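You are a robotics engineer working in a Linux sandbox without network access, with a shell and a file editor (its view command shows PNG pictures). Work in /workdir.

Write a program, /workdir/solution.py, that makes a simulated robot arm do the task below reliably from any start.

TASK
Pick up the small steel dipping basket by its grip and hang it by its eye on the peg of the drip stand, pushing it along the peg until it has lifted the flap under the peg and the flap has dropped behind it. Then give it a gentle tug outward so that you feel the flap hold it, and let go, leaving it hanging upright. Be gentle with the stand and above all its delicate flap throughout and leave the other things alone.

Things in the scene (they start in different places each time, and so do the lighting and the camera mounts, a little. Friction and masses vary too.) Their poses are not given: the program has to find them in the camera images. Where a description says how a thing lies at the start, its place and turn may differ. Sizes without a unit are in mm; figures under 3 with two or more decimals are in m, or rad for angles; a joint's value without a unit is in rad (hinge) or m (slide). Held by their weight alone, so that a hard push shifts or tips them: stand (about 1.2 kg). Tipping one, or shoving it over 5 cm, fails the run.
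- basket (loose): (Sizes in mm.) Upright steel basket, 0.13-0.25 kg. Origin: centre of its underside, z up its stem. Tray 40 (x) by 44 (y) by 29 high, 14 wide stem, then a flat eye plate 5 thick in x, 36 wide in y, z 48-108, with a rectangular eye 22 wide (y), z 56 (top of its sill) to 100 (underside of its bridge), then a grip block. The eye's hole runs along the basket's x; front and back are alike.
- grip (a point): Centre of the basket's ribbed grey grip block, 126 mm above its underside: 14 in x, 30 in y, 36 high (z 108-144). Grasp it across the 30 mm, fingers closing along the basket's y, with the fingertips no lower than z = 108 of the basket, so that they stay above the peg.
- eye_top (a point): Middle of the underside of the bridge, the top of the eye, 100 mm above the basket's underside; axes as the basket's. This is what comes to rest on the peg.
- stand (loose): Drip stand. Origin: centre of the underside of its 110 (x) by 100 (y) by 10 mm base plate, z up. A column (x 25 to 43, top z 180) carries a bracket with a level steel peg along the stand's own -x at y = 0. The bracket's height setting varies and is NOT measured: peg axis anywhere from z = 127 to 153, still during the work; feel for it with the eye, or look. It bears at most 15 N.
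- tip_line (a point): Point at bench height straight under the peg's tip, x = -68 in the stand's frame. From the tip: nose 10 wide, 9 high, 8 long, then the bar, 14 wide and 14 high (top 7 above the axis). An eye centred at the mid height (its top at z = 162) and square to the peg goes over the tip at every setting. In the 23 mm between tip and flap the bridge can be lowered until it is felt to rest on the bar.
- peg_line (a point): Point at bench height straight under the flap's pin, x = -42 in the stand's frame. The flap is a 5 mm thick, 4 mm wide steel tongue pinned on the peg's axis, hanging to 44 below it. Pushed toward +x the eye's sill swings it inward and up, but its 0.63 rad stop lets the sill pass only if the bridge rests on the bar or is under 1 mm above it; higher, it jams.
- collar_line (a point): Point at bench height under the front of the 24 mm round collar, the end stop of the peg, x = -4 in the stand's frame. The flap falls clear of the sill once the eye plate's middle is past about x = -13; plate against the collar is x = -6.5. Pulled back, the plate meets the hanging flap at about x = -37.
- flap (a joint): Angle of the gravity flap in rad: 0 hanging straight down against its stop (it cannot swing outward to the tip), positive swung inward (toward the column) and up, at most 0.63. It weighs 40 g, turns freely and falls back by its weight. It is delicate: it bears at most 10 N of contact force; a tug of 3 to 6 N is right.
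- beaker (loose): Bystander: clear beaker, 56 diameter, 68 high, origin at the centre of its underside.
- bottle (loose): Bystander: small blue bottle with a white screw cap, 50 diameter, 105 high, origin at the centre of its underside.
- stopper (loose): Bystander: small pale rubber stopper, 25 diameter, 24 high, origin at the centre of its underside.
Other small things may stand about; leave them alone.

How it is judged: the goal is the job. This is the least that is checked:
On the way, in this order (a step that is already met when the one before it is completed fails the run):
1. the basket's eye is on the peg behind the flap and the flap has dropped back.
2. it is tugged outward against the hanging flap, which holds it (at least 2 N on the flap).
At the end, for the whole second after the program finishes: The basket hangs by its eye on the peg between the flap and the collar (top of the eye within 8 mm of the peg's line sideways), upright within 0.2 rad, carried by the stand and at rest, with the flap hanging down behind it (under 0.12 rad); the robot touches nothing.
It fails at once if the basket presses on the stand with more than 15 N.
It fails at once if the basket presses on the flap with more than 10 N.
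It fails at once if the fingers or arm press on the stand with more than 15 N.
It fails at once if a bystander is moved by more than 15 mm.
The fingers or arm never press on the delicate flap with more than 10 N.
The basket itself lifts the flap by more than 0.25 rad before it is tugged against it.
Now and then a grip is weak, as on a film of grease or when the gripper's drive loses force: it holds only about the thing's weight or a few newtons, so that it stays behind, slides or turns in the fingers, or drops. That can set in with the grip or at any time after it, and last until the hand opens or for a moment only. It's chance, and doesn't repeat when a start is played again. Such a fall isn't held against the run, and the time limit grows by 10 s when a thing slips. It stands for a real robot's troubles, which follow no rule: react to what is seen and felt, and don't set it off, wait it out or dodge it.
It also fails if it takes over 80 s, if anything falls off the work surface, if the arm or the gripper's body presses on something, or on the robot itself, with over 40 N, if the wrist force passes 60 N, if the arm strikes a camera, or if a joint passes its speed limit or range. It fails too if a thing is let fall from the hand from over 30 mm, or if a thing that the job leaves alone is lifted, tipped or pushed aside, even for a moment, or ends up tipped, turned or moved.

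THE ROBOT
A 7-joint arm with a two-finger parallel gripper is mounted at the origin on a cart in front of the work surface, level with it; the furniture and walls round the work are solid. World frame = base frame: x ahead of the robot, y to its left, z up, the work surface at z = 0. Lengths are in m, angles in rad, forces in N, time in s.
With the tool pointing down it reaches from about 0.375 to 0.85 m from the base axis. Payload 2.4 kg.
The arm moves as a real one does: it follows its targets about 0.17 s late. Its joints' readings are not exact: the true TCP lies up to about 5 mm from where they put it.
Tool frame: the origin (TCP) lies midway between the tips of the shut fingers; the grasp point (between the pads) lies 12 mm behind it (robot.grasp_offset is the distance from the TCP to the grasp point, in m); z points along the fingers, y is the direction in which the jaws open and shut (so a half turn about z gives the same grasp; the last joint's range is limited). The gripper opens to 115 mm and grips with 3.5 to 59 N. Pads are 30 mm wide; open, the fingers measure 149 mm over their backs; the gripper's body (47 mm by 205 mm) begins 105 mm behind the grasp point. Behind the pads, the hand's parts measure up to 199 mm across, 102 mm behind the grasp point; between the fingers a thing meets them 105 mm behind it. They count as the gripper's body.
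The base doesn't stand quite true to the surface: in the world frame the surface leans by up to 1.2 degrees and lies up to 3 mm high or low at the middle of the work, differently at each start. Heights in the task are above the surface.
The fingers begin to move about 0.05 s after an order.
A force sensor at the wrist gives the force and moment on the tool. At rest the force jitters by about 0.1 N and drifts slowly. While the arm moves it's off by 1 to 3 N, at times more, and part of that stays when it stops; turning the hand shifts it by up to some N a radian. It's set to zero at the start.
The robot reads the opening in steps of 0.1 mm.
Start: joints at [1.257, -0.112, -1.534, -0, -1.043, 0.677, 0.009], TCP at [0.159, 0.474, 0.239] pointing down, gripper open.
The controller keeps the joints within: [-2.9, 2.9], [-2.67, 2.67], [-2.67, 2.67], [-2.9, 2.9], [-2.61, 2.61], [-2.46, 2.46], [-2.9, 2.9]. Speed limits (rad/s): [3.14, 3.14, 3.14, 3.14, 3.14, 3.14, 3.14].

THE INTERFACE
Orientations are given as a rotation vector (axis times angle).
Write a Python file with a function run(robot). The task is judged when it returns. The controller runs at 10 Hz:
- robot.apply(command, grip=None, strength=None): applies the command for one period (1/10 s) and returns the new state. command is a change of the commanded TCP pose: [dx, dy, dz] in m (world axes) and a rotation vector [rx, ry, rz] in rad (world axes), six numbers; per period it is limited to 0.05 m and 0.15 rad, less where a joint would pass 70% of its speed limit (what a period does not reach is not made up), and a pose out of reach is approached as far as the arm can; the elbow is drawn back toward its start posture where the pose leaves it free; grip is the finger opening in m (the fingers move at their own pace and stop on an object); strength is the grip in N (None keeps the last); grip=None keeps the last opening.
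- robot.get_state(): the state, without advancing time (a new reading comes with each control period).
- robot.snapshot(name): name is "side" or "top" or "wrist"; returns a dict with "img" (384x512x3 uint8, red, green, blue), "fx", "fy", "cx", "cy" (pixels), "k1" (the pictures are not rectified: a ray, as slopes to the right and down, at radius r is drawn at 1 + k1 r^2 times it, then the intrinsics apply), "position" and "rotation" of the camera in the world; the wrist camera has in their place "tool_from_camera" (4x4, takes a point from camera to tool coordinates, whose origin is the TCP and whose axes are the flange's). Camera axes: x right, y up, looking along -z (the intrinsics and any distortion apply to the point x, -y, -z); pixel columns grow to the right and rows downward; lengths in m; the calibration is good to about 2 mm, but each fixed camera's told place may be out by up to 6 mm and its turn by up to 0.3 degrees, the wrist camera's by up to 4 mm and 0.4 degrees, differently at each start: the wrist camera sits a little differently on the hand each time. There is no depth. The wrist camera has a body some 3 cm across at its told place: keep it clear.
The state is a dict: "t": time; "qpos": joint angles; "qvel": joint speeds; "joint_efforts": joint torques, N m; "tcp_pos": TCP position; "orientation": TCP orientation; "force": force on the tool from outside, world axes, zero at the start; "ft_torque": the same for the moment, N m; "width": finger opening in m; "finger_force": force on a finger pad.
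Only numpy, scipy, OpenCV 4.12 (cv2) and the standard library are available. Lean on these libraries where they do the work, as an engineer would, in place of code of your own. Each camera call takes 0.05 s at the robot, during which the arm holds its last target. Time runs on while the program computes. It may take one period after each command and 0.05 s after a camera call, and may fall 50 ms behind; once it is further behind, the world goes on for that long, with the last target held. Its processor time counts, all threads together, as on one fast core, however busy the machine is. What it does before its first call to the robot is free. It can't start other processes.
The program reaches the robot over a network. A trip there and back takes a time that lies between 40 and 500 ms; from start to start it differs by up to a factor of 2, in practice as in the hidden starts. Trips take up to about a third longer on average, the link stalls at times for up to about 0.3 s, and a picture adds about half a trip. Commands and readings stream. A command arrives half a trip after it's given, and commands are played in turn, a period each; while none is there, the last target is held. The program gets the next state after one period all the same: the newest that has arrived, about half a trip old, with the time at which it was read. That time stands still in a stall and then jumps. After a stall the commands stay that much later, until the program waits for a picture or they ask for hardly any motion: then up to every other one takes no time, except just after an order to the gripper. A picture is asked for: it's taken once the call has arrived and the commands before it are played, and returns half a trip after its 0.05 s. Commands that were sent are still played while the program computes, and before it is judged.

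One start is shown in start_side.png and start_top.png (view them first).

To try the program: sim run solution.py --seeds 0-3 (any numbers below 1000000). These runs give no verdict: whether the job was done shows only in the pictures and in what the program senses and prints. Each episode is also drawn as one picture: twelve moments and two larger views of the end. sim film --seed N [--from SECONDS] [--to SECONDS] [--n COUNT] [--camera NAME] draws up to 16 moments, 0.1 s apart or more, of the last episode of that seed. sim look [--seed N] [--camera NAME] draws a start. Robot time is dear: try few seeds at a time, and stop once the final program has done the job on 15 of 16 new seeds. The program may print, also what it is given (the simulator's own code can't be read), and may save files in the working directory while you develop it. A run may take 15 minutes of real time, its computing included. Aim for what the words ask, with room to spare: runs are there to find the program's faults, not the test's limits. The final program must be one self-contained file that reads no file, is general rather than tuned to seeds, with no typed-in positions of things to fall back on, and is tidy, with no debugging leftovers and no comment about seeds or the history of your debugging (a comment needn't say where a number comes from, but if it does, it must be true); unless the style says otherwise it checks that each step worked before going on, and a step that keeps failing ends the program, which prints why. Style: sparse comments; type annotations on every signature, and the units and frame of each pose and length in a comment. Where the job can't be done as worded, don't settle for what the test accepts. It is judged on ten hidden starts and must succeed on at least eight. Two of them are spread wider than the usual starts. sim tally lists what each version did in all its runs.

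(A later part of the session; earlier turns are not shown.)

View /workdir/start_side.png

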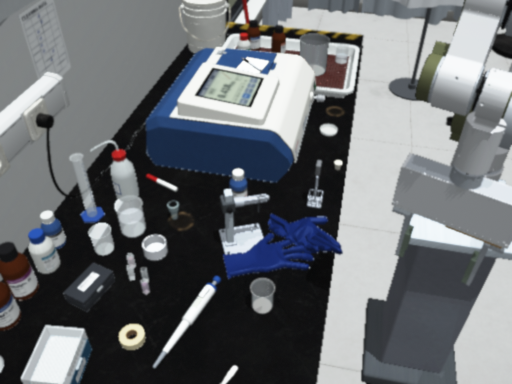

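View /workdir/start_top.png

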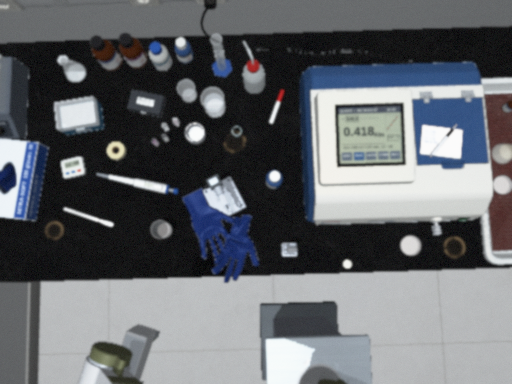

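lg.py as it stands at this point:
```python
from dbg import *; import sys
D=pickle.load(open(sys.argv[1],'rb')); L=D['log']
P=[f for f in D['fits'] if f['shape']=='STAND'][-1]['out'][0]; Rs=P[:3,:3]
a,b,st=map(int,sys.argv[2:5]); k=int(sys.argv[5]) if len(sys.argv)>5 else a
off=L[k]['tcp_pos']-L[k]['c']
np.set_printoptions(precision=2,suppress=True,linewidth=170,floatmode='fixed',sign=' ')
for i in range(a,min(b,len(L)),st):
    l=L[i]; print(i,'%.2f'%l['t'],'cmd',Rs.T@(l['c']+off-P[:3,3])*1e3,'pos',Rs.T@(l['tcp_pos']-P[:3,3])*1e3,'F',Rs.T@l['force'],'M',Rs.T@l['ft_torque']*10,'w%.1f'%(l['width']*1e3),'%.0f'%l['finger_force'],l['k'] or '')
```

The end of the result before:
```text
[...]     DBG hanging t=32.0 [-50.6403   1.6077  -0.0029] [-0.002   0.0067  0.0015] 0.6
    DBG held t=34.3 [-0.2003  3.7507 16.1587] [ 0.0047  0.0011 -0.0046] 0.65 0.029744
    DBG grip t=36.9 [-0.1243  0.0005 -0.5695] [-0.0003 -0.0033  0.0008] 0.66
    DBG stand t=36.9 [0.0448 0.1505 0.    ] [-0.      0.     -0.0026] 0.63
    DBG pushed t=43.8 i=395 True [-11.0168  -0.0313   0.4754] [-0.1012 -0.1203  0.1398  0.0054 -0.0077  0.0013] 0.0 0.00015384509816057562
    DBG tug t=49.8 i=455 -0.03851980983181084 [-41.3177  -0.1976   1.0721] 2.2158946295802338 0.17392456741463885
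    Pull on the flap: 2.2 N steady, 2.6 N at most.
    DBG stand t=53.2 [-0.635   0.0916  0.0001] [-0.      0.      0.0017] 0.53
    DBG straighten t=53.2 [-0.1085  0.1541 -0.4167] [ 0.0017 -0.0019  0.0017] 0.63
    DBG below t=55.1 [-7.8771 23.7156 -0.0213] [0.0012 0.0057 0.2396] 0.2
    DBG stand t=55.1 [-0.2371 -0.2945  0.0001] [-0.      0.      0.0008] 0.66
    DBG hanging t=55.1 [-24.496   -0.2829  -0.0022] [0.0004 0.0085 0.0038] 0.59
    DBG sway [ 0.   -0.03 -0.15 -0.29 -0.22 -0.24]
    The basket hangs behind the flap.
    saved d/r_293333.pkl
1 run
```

```bash
cd /workdir; cp solution.py dev_dbg.py; sed -i '/DBG/d' solution.py; cat solution.py; python3 lg.py d/r_293333.pkl 250 262 1; awk 'length>120' solution.py
```

```text
"""Hangs the dipping basket behind the flap of the drip stand and tugs it to check that it holds.

Lengths are in m, angles in rad and forces in N unless noted; poses are 4x4 matrices.
Basket frame: the task's axes, with the origin at the top of the eye.
Peg frame: the stand's axes, with the origin at the height of the bar's top above the stand's origin.
"""
from __future__ import annotations

import itertools
from dataclasses import dataclass
from functools import cached_property
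from typing import Any, Callable

import cv2
import numpy as np
from numpy.linalg import inv, norm
from scipy.optimize import least_squares
from scipy.spatial import KDTree
from scipy.spatial.transform import Rotation

Array = np.ndarray
MM = 1e-3
PERIOD = 0.1  # s
TIME_LIMIT = 80.0  # s

EYE_HEIGHT = 0.100  # m, top of the eye above the basket's underside
BAR_HEIGHT = 0.147  # m, top of the bar above the stand's underside at the middle setting
TCP_ABOVE_EYE = 0.016  # m, along the basket's z
PAD_ABOVE_EYE = 0.028  # m
OPENING = 0.058  # m
STRENGTH = 50.0  # N
CARRY_LOW, CARRY_HIGH = 0.032, 0.12  # m, the basket's underside above the bench
CARRY_SPEED = 0.05  # m/s

# Places of the top of the eye along x of the peg frame, m.
X_STAGE = -0.092
X_TIP = -0.068
X_TOUCH = -0.050
X_FLAP_HIGH = -0.027
X_DEEP = -0.0098
X_FLAP = -0.037
X_REST = -0.025
# Heights of the top of the eye above the bar, m.
THREAD_GAP = 0.007
LIFT_GAP = 0.002
TUG_GAP = 0.001
PASS_GAP = 0.0005

TUG_FORCE = 3.0  # N
LEAST_TUG = 2.1  # N
ATTEMPTS = 6


class Setback(Exception):
    """A step went wrong in a way that a fresh grip may cure."""


class Failure(Exception):
    """The job cannot go on."""


# ---------------------------------------------------------------- geometry

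def transform(position: Any, rotvec: Any = (0.0, 0.0, 0.0)) -> Array:
    """Pose from a position (m) and a rotation vector (rad)."""
    pose = np.eye(4)
    pose[:3, :3] = cv2.Rodrigues(np.array(rotvec, float))[0]
    pose[:3, 3] = position
    return pose


def rotvec_of(pose: Array) -> Array:
    return Rotation.from_matrix(pose[:3, :3]).as_rotvec()


def carry(pose: Array, points: Any) -> Array:
    return np.asarray(points) @ pose[:3, :3].T + pose[:3, 3]


def unit(vectors: Array) -> Array:
    return vectors / (norm(vectors, axis=-1, keepdims=True) + 1e-12)


def heading_of(pose: Array) -> float:
    return float(np.arctan2(pose[1, 0], pose[0, 0]))


def pointing_down(position: Any) -> Array:
    """Tool pose (m) with the fingers along -z and the camera on the +x side of the parent frame."""
    return transform(position, [0, np.pi, 0])


# ---------------------------------------------------------------- vision

class Shape:
    """A union of boxes with rounded edges, kept as samples along those edges."""

    def __init__(self, origin: float, boxes: list[tuple[float, ...]]) -> None:
        """`origin`: height (m) of the shape's frame above its underside.

        Each box: x0, x1, y0, y1, z0, z1 (mm, from the centre of the underside), edge radius (mm),
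        and 1 if the bracket's setting shifts it relative to the shape's frame.
        """
        table = np.array(boxes, float)
        self.origin = origin
        self.low, self.high = (table[:, i:6:2] * MM - [0, 0, origin] for i in (0, 1))
        self.radii, self.shifts = table[:, 6] * MM, table[:, 7]
        rows = []
        for box, axis, s1, s2 in itertools.product(range(len(table)), range(3), (-1, 1), (-1, 1)):
            along, n1, n2 = np.roll(np.eye(3), -axis, axis=0) * [[1], [s1], [s2]]
            half, radius = (self.high[box] - self.low[box]) / 2, self.radii[box]
            cylinder = radius >= half.min()
            if cylinder and axis != 0:
                continue
            reach = half[axis] - (0 if cylinder else radius)
            count = int(np.clip(round(2 * reach / 0.003), 1, 12))
            middle = self.low[box] + half + (n1 + n2) * (half - radius)
            for step in (np.arange(count) + 0.5) / count * 2 - 1:
                rows.append(np.r_[middle + along * step * reach, along, n1, n2, radius, self.shifts[box]])
        edges = np.array(rows)
        flush = np.zeros(len(edges), bool)
        for sign in (-1, 1):
            probe = (edges[:, :3] + sign * 2e-4 * (edges[:, 6:9] - edges[:, 9:12]))[:, None]
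            inside = ((probe > self.low) & (probe < self.high)).all(2)
            flush |= (inside & (edges[:, 13:] == self.shifts)).any(1) & (edges[:, 12] == 0)
        self.edges = edges[~flush]

    def outline(self, eye: Array, setting: float) -> tuple[Array, Array, Array]:
        """Edge points (m, shape's frame) seen from `eye`, their directions, and their shift flags."""
        points, along, n1, n2, radius, shifts = np.split(self.edges, [3, 6, 9, 12, 13], axis=1)
        points = points - shifts * [0, 0, setting]
        sight = eye - points
        facing = ((sight * n1).sum(1) > 0).astype(int) + ((sight * n2).sum(1) > 0)
        rim = unit(np.cross(sight, along))
        points = points + radius * rim * np.sign((rim * (n1 + n2)).sum(1, keepdims=True))
        keep = (facing == 1) | ((facing == 2) & (radius[:, 0] == 0))
        keep[keep] = ~self.hides(points[keep], eye, setting)
        return points[keep], along[keep], shifts[keep]

    def hides(self, points: Array, eye: Array, setting: float) -> Array:
        """Which points (m, shape's frame) the shape hides from `eye`."""
        lowered = self.shifts[:, None] * [0, 0, setting]
        inset = 1e-4 + 0.35 * self.radii[:, None]
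        sight = (eye - points)[:, None] + 1e-9
        t0 = (self.low - lowered + inset - points[:, None]) / sight
        t1 = (self.high - lowered - inset - points[:, None]) / sight
        enter, leave = np.minimum(t0, t1).max(2), np.maximum(t0, t1).min(2)
        return ((enter < leave) & (leave > 0)).any(1)


BASKET = Shape(EYE_HEIGHT, [
    (-7, 7, -15, 15, 108, 144, 4, 0),  # grip
    *[(-7.25, 7.25, -10, 10, z - 1.4, z + 1.4, 0, 0) for z in (116, 126, 136)],  # dark ribs
    (-2.5, 2.5, 11, 18, 48, 108, 0, 0),  # posts
    (-2.5, 2.5, -18, -11, 48, 108, 0, 0),
    (-2.5, 2.5, -11, 11, 100, 108, 0, 0),  # bridge
    (-2.5, 2.5, -11, 11, 48, 56, 0, 0),  # sill
    (-2.5, 2.5, -7, 7, 29, 48, 0, 0),  # stem
    (-20, 20, -22, 22, 0, 29, 0, 0),  # tray
])
STAND = Shape(BAR_HEIGHT, [
    (-55, 55, -50, 50, 0, 10, 0, 1),  # base plate
    (25, 43, -11, 11, 10, 180, 0, 1),  # column
    (19.5, 51, -18, 18, 124, 156, 3, 0),  # bracket
    (-4, 19.5, -12, 12, 128, 152, 12, 0),  # collar
    (-38.5, -4, -7, 7, 133, 147, 0, 0),  # bar
    (-60, -38.5, 3, 7, 133, 147, 0, 0),  # cheeks of the flap's slot
    (-60, -38.5, -7, -3, 133, 147, 0, 0),
    (-68, -60, -5, 5, 135.5, 144.5, 0, 0),  # nose
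])


@dataclass
class Estimate:
    pose: Array  # m, world frame
    setting: float = 0.0  # m, the bracket above its middle setting
    score: float = 0.0  # share of the shape's visible edges found in the pictures


class View:
    """A wrist picture, with the tool's pose (m, world frame) and finger opening (m) at the time."""

    def __init__(self, shot: dict[str, Any], tool: Array, width: float) -> None:
        mount = np.array(shot["tool_from_camera"])
        self.tool, self.camera = tool, tool @ mount
        self.focal = np.array([shot["fx"], shot["fy"]])
        self.centre = np.array([shot["cx"], shot["cy"]])
        self.k1 = shot["k1"]
        self.rgb = shot["img"]
        # In the darkest channel steel stands out from both the black bench and blue things.
        self.grey = self.rgb.min(axis=2).astype(np.float32)
        tone = cv2.GaussianBlur(np.sqrt(self.grey), (0, 0), 0.6)
        self.gradient = np.dstack([cv2.Scharr(tone, -1, *order, scale=1 / 32) for order in ((1, 0), (0, 1))])
        self.clear = np.zeros(self.grey.shape, np.uint8)
        self.clear[3:-3, 3:-3] = 1
        # The fingers and the gripper's body: ranges of x, y and z (m, tool frame).
        hand = [((-0.017, 0.017), (s * (width / 2 - 0.002), s * (width / 2 + 0.02)), (-0.11, 0.002)) for s in (-1, 1)]
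        for box in [*hand, ((-0.027, 0.027), (-0.11, 0.11), (-0.15, -0.115))]:
            corners = self.project(carry(inv(mount), list(itertools.product(*box))))
            cv2.fillConvexPoly(self.clear, cv2.convexHull(corners.round().astype(np.int32)), 0)

    def project(self, points: Array) -> Array:
        """Pixels of points given in the camera's frame (m)."""
        slopes = points[..., :2] * [1, -1] / np.maximum(-points[..., 2:], MM)
        squared = np.minimum((slopes**2).sum(-1, keepdims=True), 2)
        return slopes * (1 + self.k1 * squared) * self.focal + self.centre

    @cached_property
    def pale(self) -> Array:
        """From 0 to 1: how surely each pixel shows something pale rather than the bench or something blue."""
        smooth = cv2.GaussianBlur(self.grey, (0, 0), 0.8)
        bench = np.minimum(cv2.morphologyEx(smooth, cv2.MORPH_OPEN, np.ones((45, 45))), 45)
        blue = self.rgb[..., 2] > 1.5 * self.grey + 10
        return np.clip((smooth - bench - 8) / 16, 0, 1) * ~blue


def sample(image: Array, pixels: Array) -> Array:
    return cv2.remap(image, pixels.astype(np.float32), None, cv2.INTER_LINEAR)


def match_edges(view: View, shape: Shape, seen: Array, setting: float, reach: float, search: int,
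                screen: tuple[Shape, Estimate] | None) -> list[Array]:
    """Pairs each visible edge point with an edge of the picture within `reach` pixels across it.

    `seen` is the shape's pose (m) in the camera's frame. The outline is first shifted as a whole,
    by up to `search` pixels, to where it covers the most edges.
    """
    points, along, shifts = shape.outline(inv(seen)[:3, 3], setting)
    pixels = view.project(carry(seen, points))
    tangent = view.project(carry(seen, points + along * MM)) - pixels
    normal = unit(tangent)[:, ::-1] * [1, -1]
    usable = sample(view.clear, pixels[:, None])[:, 0] > 0
    if screen:
        other, placed = screen
        camera = inv(placed.pose) @ view.camera
        usable &= ~other.hides(carry(camera @ seen, points), camera[:3, 3], placed.setting)
    importance = usable * np.sqrt(np.minimum(norm(tangent, axis=1), 1))

    def contrast(steps: Array) -> Array:
        gradient = sample(view.gradient, pixels[:, None] + steps)
        across = gradient[..., 0] * normal[:, :1] + gradient[..., 1] * normal[:, 1:]
        return across * (np.abs(across) > 0.9 * np.hypot(gradient[..., 0], gradient[..., 1]))

    if search:
        moves = np.mgrid[-search:search + 1, -search:search + 1].reshape(2, -1).T
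        cover = importance @ np.sqrt(np.minimum(np.abs(contrast(moves)), 1.5))
        pixels = pixels + moves[np.argmax((cover + 1) * (1 - 0.1 * (moves**2).sum(1) / search**2))]
    offsets = np.arange(-reach - 0.5, reach + 0.6, 0.5)
    signed = contrast(offsets[:, None] * normal[:, None])
    profile = np.abs(signed)
    inner = profile[:, 1:-1]
    peaks = (inner >= profile[:, :-2]) & (inner > profile[:, 2:]) & (inner > 0.2)
    merit = peaks * np.sqrt(inner) * np.exp(-((offsets[1:-1] / reach) ** 2))
    rows, best, found = np.arange(len(merit)), merit.argmax(1) + 1, peaks.any(1)
    before, at, after = (profile[rows, best + i] for i in (-1, 0, 1))
    offset = offsets[best] + 0.25 * (before - after) / np.minimum(before - 2 * at + after, -1e-6)
    offset = np.where(found, offset, reach)
    weight = found * importance * np.minimum(at / 0.8, 1) / np.hypot(1, offset / (0.4 * reach))
    target = pixels + offset[:, None] * normal
    to_bright = normal * np.sign(signed[rows, best])[:, None]
    return [a[usable] for a in (points + shifts * [0, 0, setting], shifts, to_bright, target, weight, offset)]


def agreement(shape: Shape, matches: list[list[Array]]) -> float:
    """Share of the visible edge points that lie on an edge of the pictures."""
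    points, *_, offsets = (np.concatenate(column) for column in zip(*matches))
    # Parts near the bench are often hidden by things lying about, so they count for less.
    counts = np.where(points[:, 2] + shape.origin > 0.045, 1.0, 0.3)
    return float(counts @ np.exp(-offsets**2) / max(counts.sum(), 30))


def fit(shape: Shape, views: list[View], guess: Estimate, spread: Any, search: int,
        screen: tuple[Shape, Estimate] | None = None, pivot: float = 0.0) -> Estimate:
    """Fits a shape to the pictures' edges and returns it as the last view sees it.

    `spread`: prior deviations of place (mm) and turn (mrad) in the shape's frame, and of the setting (mm).
    `screen`: another thing that may hide parts of it. `pivot`: z (m, shape's frame) about which it turns.
    The other unknowns are how far bright areas bleed (pixels) and, with several views, the error
    in the camera's place (m) that they share and each one's own.
    """
    slack = MM * (len(views) > 1)
    sigma = np.r_[np.array(spread) * MM, 0.3, np.full(3, 2.5 * slack), np.full(3 * len(views), slack)]
    cameras = [inv(view.camera) for view in views]

    def unpack(x: Array) -> tuple[list[Array], float, float]:
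        x = x * sigma
        pose = guess.pose @ transform(x[:3] + [0, 0, pivot], x[3:6]) @ transform([0, 0, -pivot])
        seen = [camera @ pose for camera in cameras]
        for one, own_error in zip(seen, x[11:].reshape(-1, 3)):
            one[:3, 3] += x[8:11] + own_error
        return seen, guess.setting + x[6], x[7]

    def match(x: Array, reach: float, shift: int) -> list[list[Array]]:
        seen, setting, _ = unpack(x)
        return [match_edges(view, shape, pose, setting, reach, shift, screen) for view, pose in zip(views, seen)]

    def residuals(x: Array, matches: list[list[Array]]) -> Array:
        seen, setting, bleed = unpack(x)
        parts = [x]
        for view, pose, (points, shifts, to_bright, target, weight, _) in zip(views, seen, matches):
            miss = view.project(carry(pose, points - shifts * [0, 0, setting])) - target
            parts.append(((miss * to_bright).sum(1) - bleed) * weight)
        return np.concatenate(parts)

    x = np.zeros(len(sigma))
    for reach, shift in ((3.5, search), (3.0, search // 2), (2.5, 0), (2.0, 0), (1.5, 0)):
        x = least_squares(residuals, x, args=(match(x, reach, shift),), max_nfev=2, x_scale=100.0).x
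    seen, setting, _ = unpack(x)
    return Estimate(views[-1].camera @ seen[-1], setting, agreement(shape, match(x, 2.0, 0)))


def visual_hull(views: list[View], places: Array, z: float) -> Array:
    """From 0 to 1: how surely steel or another pale thing stands at a grid of `places` at height `z` (m, world frame)."""
    points = np.dstack([places, np.full(places.shape[:2], z)])
    pixels = [view.project(carry(inv(view.camera), points)) for view in views]
    clear = np.array([sample(view.clear, where) for view, where in zip(views, pixels)])
    pale = np.array([sample(view.pale, where) for view, where in zip(views, pixels)])
    return (np.where(clear, pale, 1).min(0) * (clear.sum(0) >= 2)).astype(np.float32)


def propose(shape: Shape, views: list[View], centre: Array, levels: list[list[float]], turn: float) -> list[Estimate]:
< truncated lines 322-592 >
...et, [2, 3, 0.3, 15, 25, 50, 0], 6, self.stand)
        self.held = inv(view.tool) @ seen.pose
        if seen.score < 0.25:
            raise Setback("the basket is not seen between the fingers")

    def way_is_clear(self, route: Array) -> bool:
        """Whether the survey shows no bystander near a route of places (m, peg frame's x and y)."""
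        steps = np.concatenate([np.linspace(a, b, 40) for a, b in zip(route, route[1:])])
        grid = np.dstack(np.meshgrid(np.arange(-0.4, -0.07, 0.004), np.arange(-0.35, 0.35, 0.004)))
        near = KDTree(steps).query(grid, distance_upper_bound=0.04)[0] < 0.04
        near &= norm(grid - self.first_place, axis=2) > 0.04
        places = carry(self.stand.pose, np.dstack([grid, np.zeros(grid.shape[:2])]))[..., :2]
        near &= places[..., 0] > 0.39  # nearer the robot the pale floor beyond the bench's edge fills the hull
        cells = [np.sum(near & (visual_hull(self.views, places, z) > 0.5)) for z in (0.06, 0.1)]
        return max(cells) < 6

    def bring_to_peg(self) -> None:
        """Carries the basket slowly and, if nothing is in the way, low: then it lands upright if it slips out."""
        x, y, z = self.commanded_eye()
        route = np.array([[x, y], *[[X_STAGE - 0.005, y]] * int(x > X_STAGE), [X_STAGE, 0]])
        height = CARRY_LOW if self.way_is_clear(route) else CARRY_HIGH
        self.arm.move(transform([0, 0, height]) @ self.arm.target, 0.06)
        self.check_grip()
        for place in route[1:]:
            self.arm.move(self.tool_for([*place, z + height]), CARRY_SPEED)
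        self.arm.move(self.tool_for([X_STAGE, 0, THREAD_GAP]), 0.05)
        self.check_alignment()

    def thread(self) -> None:
        arm = self.arm
        arm.move(self.tool_for([X_TIP - 0.011, 0, THREAD_GAP]), 0.03)
        self.check_alignment()
        self.zero = arm.mean_wrench(2)
        error = (self.commanded_eye() - self.eye()) * [0, 1, 1]

        def watch() -> None:
            self.threaded = self.eye()[0] > X_TIP + 0.008
            if norm(self.load()[:2]) > 2.0:
                raise Setback("the eye caught on the peg")

        arm.move(self.tool_for([X_TIP - 0.009, 0, THREAD_GAP] + error), 0.01)
        arm.move(self.tool_for([X_TOUCH, 0, THREAD_GAP] + error), 0.013, watch)

    def feel_for_bar(self) -> None:
        """Lowers the bridge onto the bar and lifts it off again at once."""
        self.arm.wait(2)
        self.zero = self.arm.mean_wrench(3)
        self.sag = self.commanded_eye()[2] - self.eye()[2]
        while self.load()[2] < 0.8:
            if self.commanded_eye()[2] < -0.012:
                raise Setback("the bar was not felt under the bridge")
            self.nudge([0, 0, -0.0018 * PERIOD])
        self.lift_off()

    def lift_off(self) -> None:
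        """Notes the height at which the bridge rests on the bar and raises it just clear."""
        x, _, self.bar = self.eye()
        rise = self.bar + self.sag + (LIFT_GAP if x < X_FLAP_HIGH else TUG_GAP) - self.commanded_eye()[2]
        self.arm.step(transform([0, 0, rise]) @ self.arm.target)
        self.arm.wait(4)
        for _ in range(12):
            if self.eye()[2] > self.bar + 0.0003:
                return
            self.nudge([0, 0, 0.0002])
        raise Setback("the bridge did not lift off the bar")



    def glide(self, goal: float, gap: float, speed: float, stop: Callable[[], bool]) -> bool:
        """Slides the eye along the peg to x = `goal` (m, peg frame), `gap` (m) above the bar, at `speed` (m/s).

        Returns False if `stop` ended it early. The bridge is kept off the bar, since the joints'
        friction builds large forces in sliding contact.
        """
        while abs(left := goal - self.commanded_eye()[0]) > 1e-5:
            if stop():
                return False
            load, (_, y, z) = self.load(), self.eye()
            if load[2] > 0.8:
                self.bar = max(self.bar, min(z, 0.002))
                self.sag += 1e-4 * (load[2] > 2.5) * self.arm.fresh
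            elif load[2] < -1.2:
                self.bar = max(self.bar - 4e-5, -0.001)
            climb = self.bar + gap + self.sag - self.commanded_eye()[2]
            if abs(climb) < 1e-4 and self.arm.fresh:
                self.sag += 0.07 * np.clip(self.bar + gap - z, -3e-4, 3e-4)
            sideways = -0.04 * y + 5e-5 * load[1] * (abs(load[1]) > 1)
            self.nudge(np.clip([left, sideways, climb], [-speed * PERIOD, -1e-4, -1e-4], [speed * PERIOD, 1e-4, 5e-4]))
        return True

    def blocked(self) -> bool:
        load = self.load()
        return abs(load[0]) > 2.0 or not -5 < load[2] < 7

    def push_past_flap(self) -> None:
        if self.commanded_eye()[0] < X_FLAP_HIGH:
            self.glide(X_FLAP_HIGH, PASS_GAP, 0.007, self.blocked)
        free = self.glide(X_DEEP, PASS_GAP, 0.005, self.blocked)
        if free:
            self.arm.wait(6)
        elif self.eye()[0] > X_DEEP - 0.003:
            self.glide(self.eye()[0] - 0.001, PASS_GAP, 0.01, lambda: False)
        else:
            self.glide(X_TOUCH, TUG_GAP, 0.01, lambda: self.load()[0] > 2)
            raise Setback("the sill jammed on the flap")
        self.behind_flap = True

    def tug(self) -> None:
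        """Pulls outward until the flap holds TUG_FORCE, or until the stand or the grip starts to give."""
        self.glide(X_FLAP + 0.003, TUG_GAP, 0.012, lambda: self.load()[0] > 2)
        slack_until, slack_pulls = self.eye()[0], [0.0]

        def taut() -> bool:
            nonlocal slack_until
            # The sill is far below the wrist, so the moment shows first contact better than the force.
            if self.load()[4] > -0.08:
                slack_until = self.eye()[0]
                slack_pulls.append(self.load()[0])
            return self.load()[0] > TUG_FORCE or slack_until - self.eye()[0] > 0.0013

        met = not self.glide(X_FLAP - 0.007, TUG_GAP, 0.0025, taut)
        self.behind_flap = met and slack_until < X_FLAP + 0.005
        slack = float(np.median(slack_pulls[-10:]))
        steady = peak = (self.arm.mean_wrench(4) - self.zero)[0] @ self.stand.pose[:3, 0] - slack
        firm = self.behind_flap and steady > 1.4
        if firm:
            for enough in (TUG_FORCE, LEAST_TUG + 0.3):
                if peak < enough:
                    peak = max(peak, self.quick_tug() - slack)
            print(f"Pull on the flap: {steady:.1f} N steady, {peak:.1f} N at most.")
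            dragged = min(self.eye()[0] - slack_until + 0.0008, 0)
            self.stand.pose = self.stand.pose @ transform([dragged, 0, 0])
        self.arm.holding = False
        self.glide(X_REST if firm else X_FLAP + 0.005, PASS_GAP, 0.012, lambda: self.load()[0] < -2)
        if not firm or peak < LEAST_TUG:
            raise Setback("the flap was not felt to hold the basket")

    def quick_tug(self) -> float:
        """A short tug with a run-up, so that the stand's inertia adds to its friction; returns the peak (N)."""
        taut = self.eye()[0]
        self.glide(taut + 0.007, TUG_GAP, 0.018, lambda: False)
        self.arm.wait(1)
        pulls = []
        for period in range(10):
            self.nudge([max(taut - 0.004 - self.commanded_eye()[0], -0.0055), 0, 0])
            pulls += [self.load()[0]] * (period > 3)
        return max(pulls)

    def let_go(self) -> None:
        """Rests the basket upright on the peg or the bench, opens the hand and rises clear of it."""
        arm = self.arm
        arm.holding = False
        view = arm.look()
        if arm.has_basket():
            self.straighten(view)
            if not self.threaded:
                self.set_down()
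            elif self.eye()[2] > self.bar + 0.004:
                self.feel_for_bar()
        arm.set_fingers(OPENING)
        self.basket = Estimate(arm.pose @ self.held)
        arm.move(transform([0, 0, 0.05]) @ arm.target, 0.08)

    def straighten(self, view: View) -> None:
        """Takes over the basket's present place in the fingers and undoes any turn it has made there."""
        if self.threaded:
            self.see_stand(view, view.tool @ self.held)
        seen = self.see_held(view)
        slip = inv(view.tool @ self.held) @ seen.pose
        slip[2, 3] = min(slip[2, 3], 0)
        self.held = self.held @ slip
        if self.threaded and abs(rotvec_of(slip)[1]) > 0.02:
            self.arm.move(self.tool_for(self.commanded_eye() + [0, 0, 0.0007]), 0.002)
            self.arm.wait(3)

    def see_released(self) -> None:
        """Looks for the basket where it was let go: hanging on the peg or standing on the bench below."""
        view, last = self.arm.look(), self.basket.pose
        below = transform([*last[:2, 3], self.bench + EYE_HEIGHT], [0, 0, heading_of(last)])
        self.basket = refit_basket([view], Estimate(below), [10, 10, 1, 12, 12, 200, 0], 20, self.stand)
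        self.basket_views, self.threaded = [], False
        x, y, _ = (inv(self.stand.pose) @ last)[:3, 3]
        if x > X_TIP - 0.005 and abs(y) < 0.01:
            self.see_stand(view, last)
            guess = Estimate(self.stand.pose @ transform([x, y, 0]))
            hanging = refit_basket([view], guess, [4, 2, 0.1, 10, 40, 50, 0], 7, self.stand)
            if hanging.score > max(0.3, self.basket.score - 0.05):
                self.basket, self.threaded = hanging, True

    def wait_until_still(self) -> None:
        """Tracks the grip's ribs against a corner of the column's top until the basket no longer sways."""
        view = self.arm.look(settle=False)
        marks = [carry(self.basket.pose, [0.007, 0, 0.026]),
                 carry(self.stand.pose, [0.043, 0.011, 0.18 - BAR_HEIGHT - self.stand.setting])]  # m, world frame
        pixels = view.project(carry(inv(view.camera), marks)).astype(np.float32)
        sway = [0.0]  # pixels
        deadline = min(self.arm.state["t"] + 5, TIME_LIMIT - 2)
        while self.arm.state["t"] < deadline:
            later = self.arm.look(settle=False)
            flow = cv2.calcOpticalFlowPyrLK(view.rgb, later.rgb, pixels, None, winSize=(17, 17), maxLevel=0)[0] - pixels
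            sway.append(flow[0, 1] - flow[1, 1])
            if len(sway) >= 4 and np.ptp(sway[-4:]) < 0.25:
                return
        print("The basket was not seen to come fully to rest.")

    def hangs_well(self) -> bool:
        hanging = inv(self.stand.pose) @ self.basket.pose
        x, y, _ = hanging[:3, 3]
        return self.threaded and X_FLAP - 0.002 < x < 0 and abs(y) < 0.007 and hanging[2, 2] > np.cos(0.15)

    def recover(self) -> None:
        """Lets go of the basket safely and finds it again, on the peg or on the bench."""
        if self.arm.state["width"] < OPENING - 0.005:
            self.let_go()
        else:
            self.arm.move(transform([0, 0, max(0.07 - self.commanded_eye()[2] - TCP_ABOVE_EYE, 0)]) @ self.arm.target, 0.08)
        self.see_released()
        if self.basket.score < 0.45 and not self.threaded:
            self.basket_views = self.survey()
            self.basket = find_basket(self.basket_views, self.centre, self.stand)
            if self.basket.score < 0.35:
                raise Failure("the basket is no longer found standing upright")

    def set_down(self) -> None:
        arm = self.arm
        x, y, z = self.commanded_eye()
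        if x > X_STAGE and abs(y) < 0.02:
            arm.move(self.tool_for([X_STAGE - 0.005, y, z]), 0.04)
        basket = arm.target @ self.held
        upright = transform([*basket[:2, 3], self.bench + EYE_HEIGHT + 0.005], [0, 0, heading_of(basket)])
        arm.move(upright @ inv(self.held), 0.05)
        arm.wait(2)
        self.zero = arm.mean_wrench(2)
        for _ in range(22):
            self.nudge([0, 0, -0.004 * PERIOD])
            if self.load()[2] > 1.2:
                break

    def attempt(self) -> None:
        if self.threaded:
            self.grasp()
            self.lift_off()
            self.arm.move(self.tool_for(self.commanded_eye()), 0.01)
            self.arm.wait(3)
            self.zero = self.arm.mean_wrench(3)
        else:
            self.behind_flap = False
            self.approach()
            self.grasp()
            self.bring_to_peg()
            self.thread()
            self.feel_for_bar()
        self.check_alignment()
        if not self.behind_flap:
            self.push_past_flap()
        self.tug()
        self.let_go()
        self.see_released()
        if not self.hangs_well():
            raise Setback("the basket is not seen hanging behind the flap")
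        self.wait_until_still()


def run(robot: Any) -> None:
    cv2.setNumThreads(1)
    try:
        job = Job(robot)
        for _ in range(ATTEMPTS):
            try:
                job.attempt()
                print("The basket hangs behind the flap.")
                return
            except Setback as setback:
                print(f"Setback at {job.arm.state['t']:.1f} s: {setback}.")
                job.recover()
        raise Failure(f"still no success after {ATTEMPTS} attempts")
    except (Failure, Setback) as reason:
        print(f"Stopped: {reason}.")
250 28.46 cmd [-42.95  -2.49  56.83] pos [-42.95  -2.49  56.83] F [ 0.59 -2.08 -0.05] M [-0.58  0.35  0.26] w58.1 0 
251 28.56 cmd [-43.03  -2.49  51.17] pos [-43.68  -2.17  47.23] F [ 0.09 -0.60  0.04] M [-0.38  0.61  0.22] w58.1 0 
252 28.67 cmd [-43.09  -2.49  47.38] pos [-44.22  -1.88  37.33] F [-0.17 -0.42  0.07] M [-0.35  0.57  0.27] w58.1 0 
253 28.76 cmd [-43.11  -2.49  46.00] pos [-44.24  -1.67  30.37] F [-0.07 -1.14  0.06] M [-0.26  0.52  0.28] w58.1 0 
254 28.86 cmd [-43.11  -2.49  46.00] pos [-44.33  -1.56  24.08] F [ 0.20 -0.41 -0.18] M [-0.27  0.46  0.28] w58.1 0 
255 28.97 cmd [-43.11  -2.49  46.00] pos [-44.46  -1.49  19.14] F [ 0.03 -0.96 -0.78] M [-0.23  0.43  0.20] w58.1 0 
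256 29.07 cmd [-43.11  -2.49  46.00] pos [-44.45  -1.51  16.87] F [-0.26 -0.86 -0.44] M [-0.26  0.46  0.23] w58.1 0 {'grip': 0.0, 'strength': 50.0}
257 29.18 cmd [-43.11  -2.49  46.00] pos [-44.16  -1.57  16.39] F [-0.01 -0.96  0.03] M [-0.27  0.46  0.25] w58.1 0 
258 29.27 cmd [-43.11  -2.49  46.00] pos [-43.98  -1.60  16.44] F [-0.03 -1.01  0.12] M [-0.26  0.40  0.31] w53.8 0 
259 29.35 cmd [-43.11  -2.49  46.00] pos [-44.02  -1.63  16.31] F [-0.19 -1.10 -0.10] M [-0.30  0.43  0.22] w44.6 0 
260 29.48 cmd [-43.11  -2.49  46.00] pos [-44.00  -1.68  16.26] F [ 0.06 -1.99  0.15] M [-0.90  0.56  0.26] w29.7 49 
261 29.55 cmd [-43.11  -2.49  46.00] pos [-43.99  -1.68  16.29] F [-0.12 -1.20  0.31] M [-0.58  0.60  0.31] w29.7 50 
    """From 0 to 1: how surely steel or another pale thing stands at a grid of `places` at height `z` (m, world frame)."""
    starts = [Estimate(guess.pose @ transform(shift, turn) @ transform([x * MM, 0, 0])) for x in (-10, -6, -3, 3, 6, 10)]
            self.arm.move(transform([0, 0, max(0.07 - self.commanded_eye()[2] - TCP_ABOVE_EYE, 0)]) @ self.arm.target, 0.08)
```

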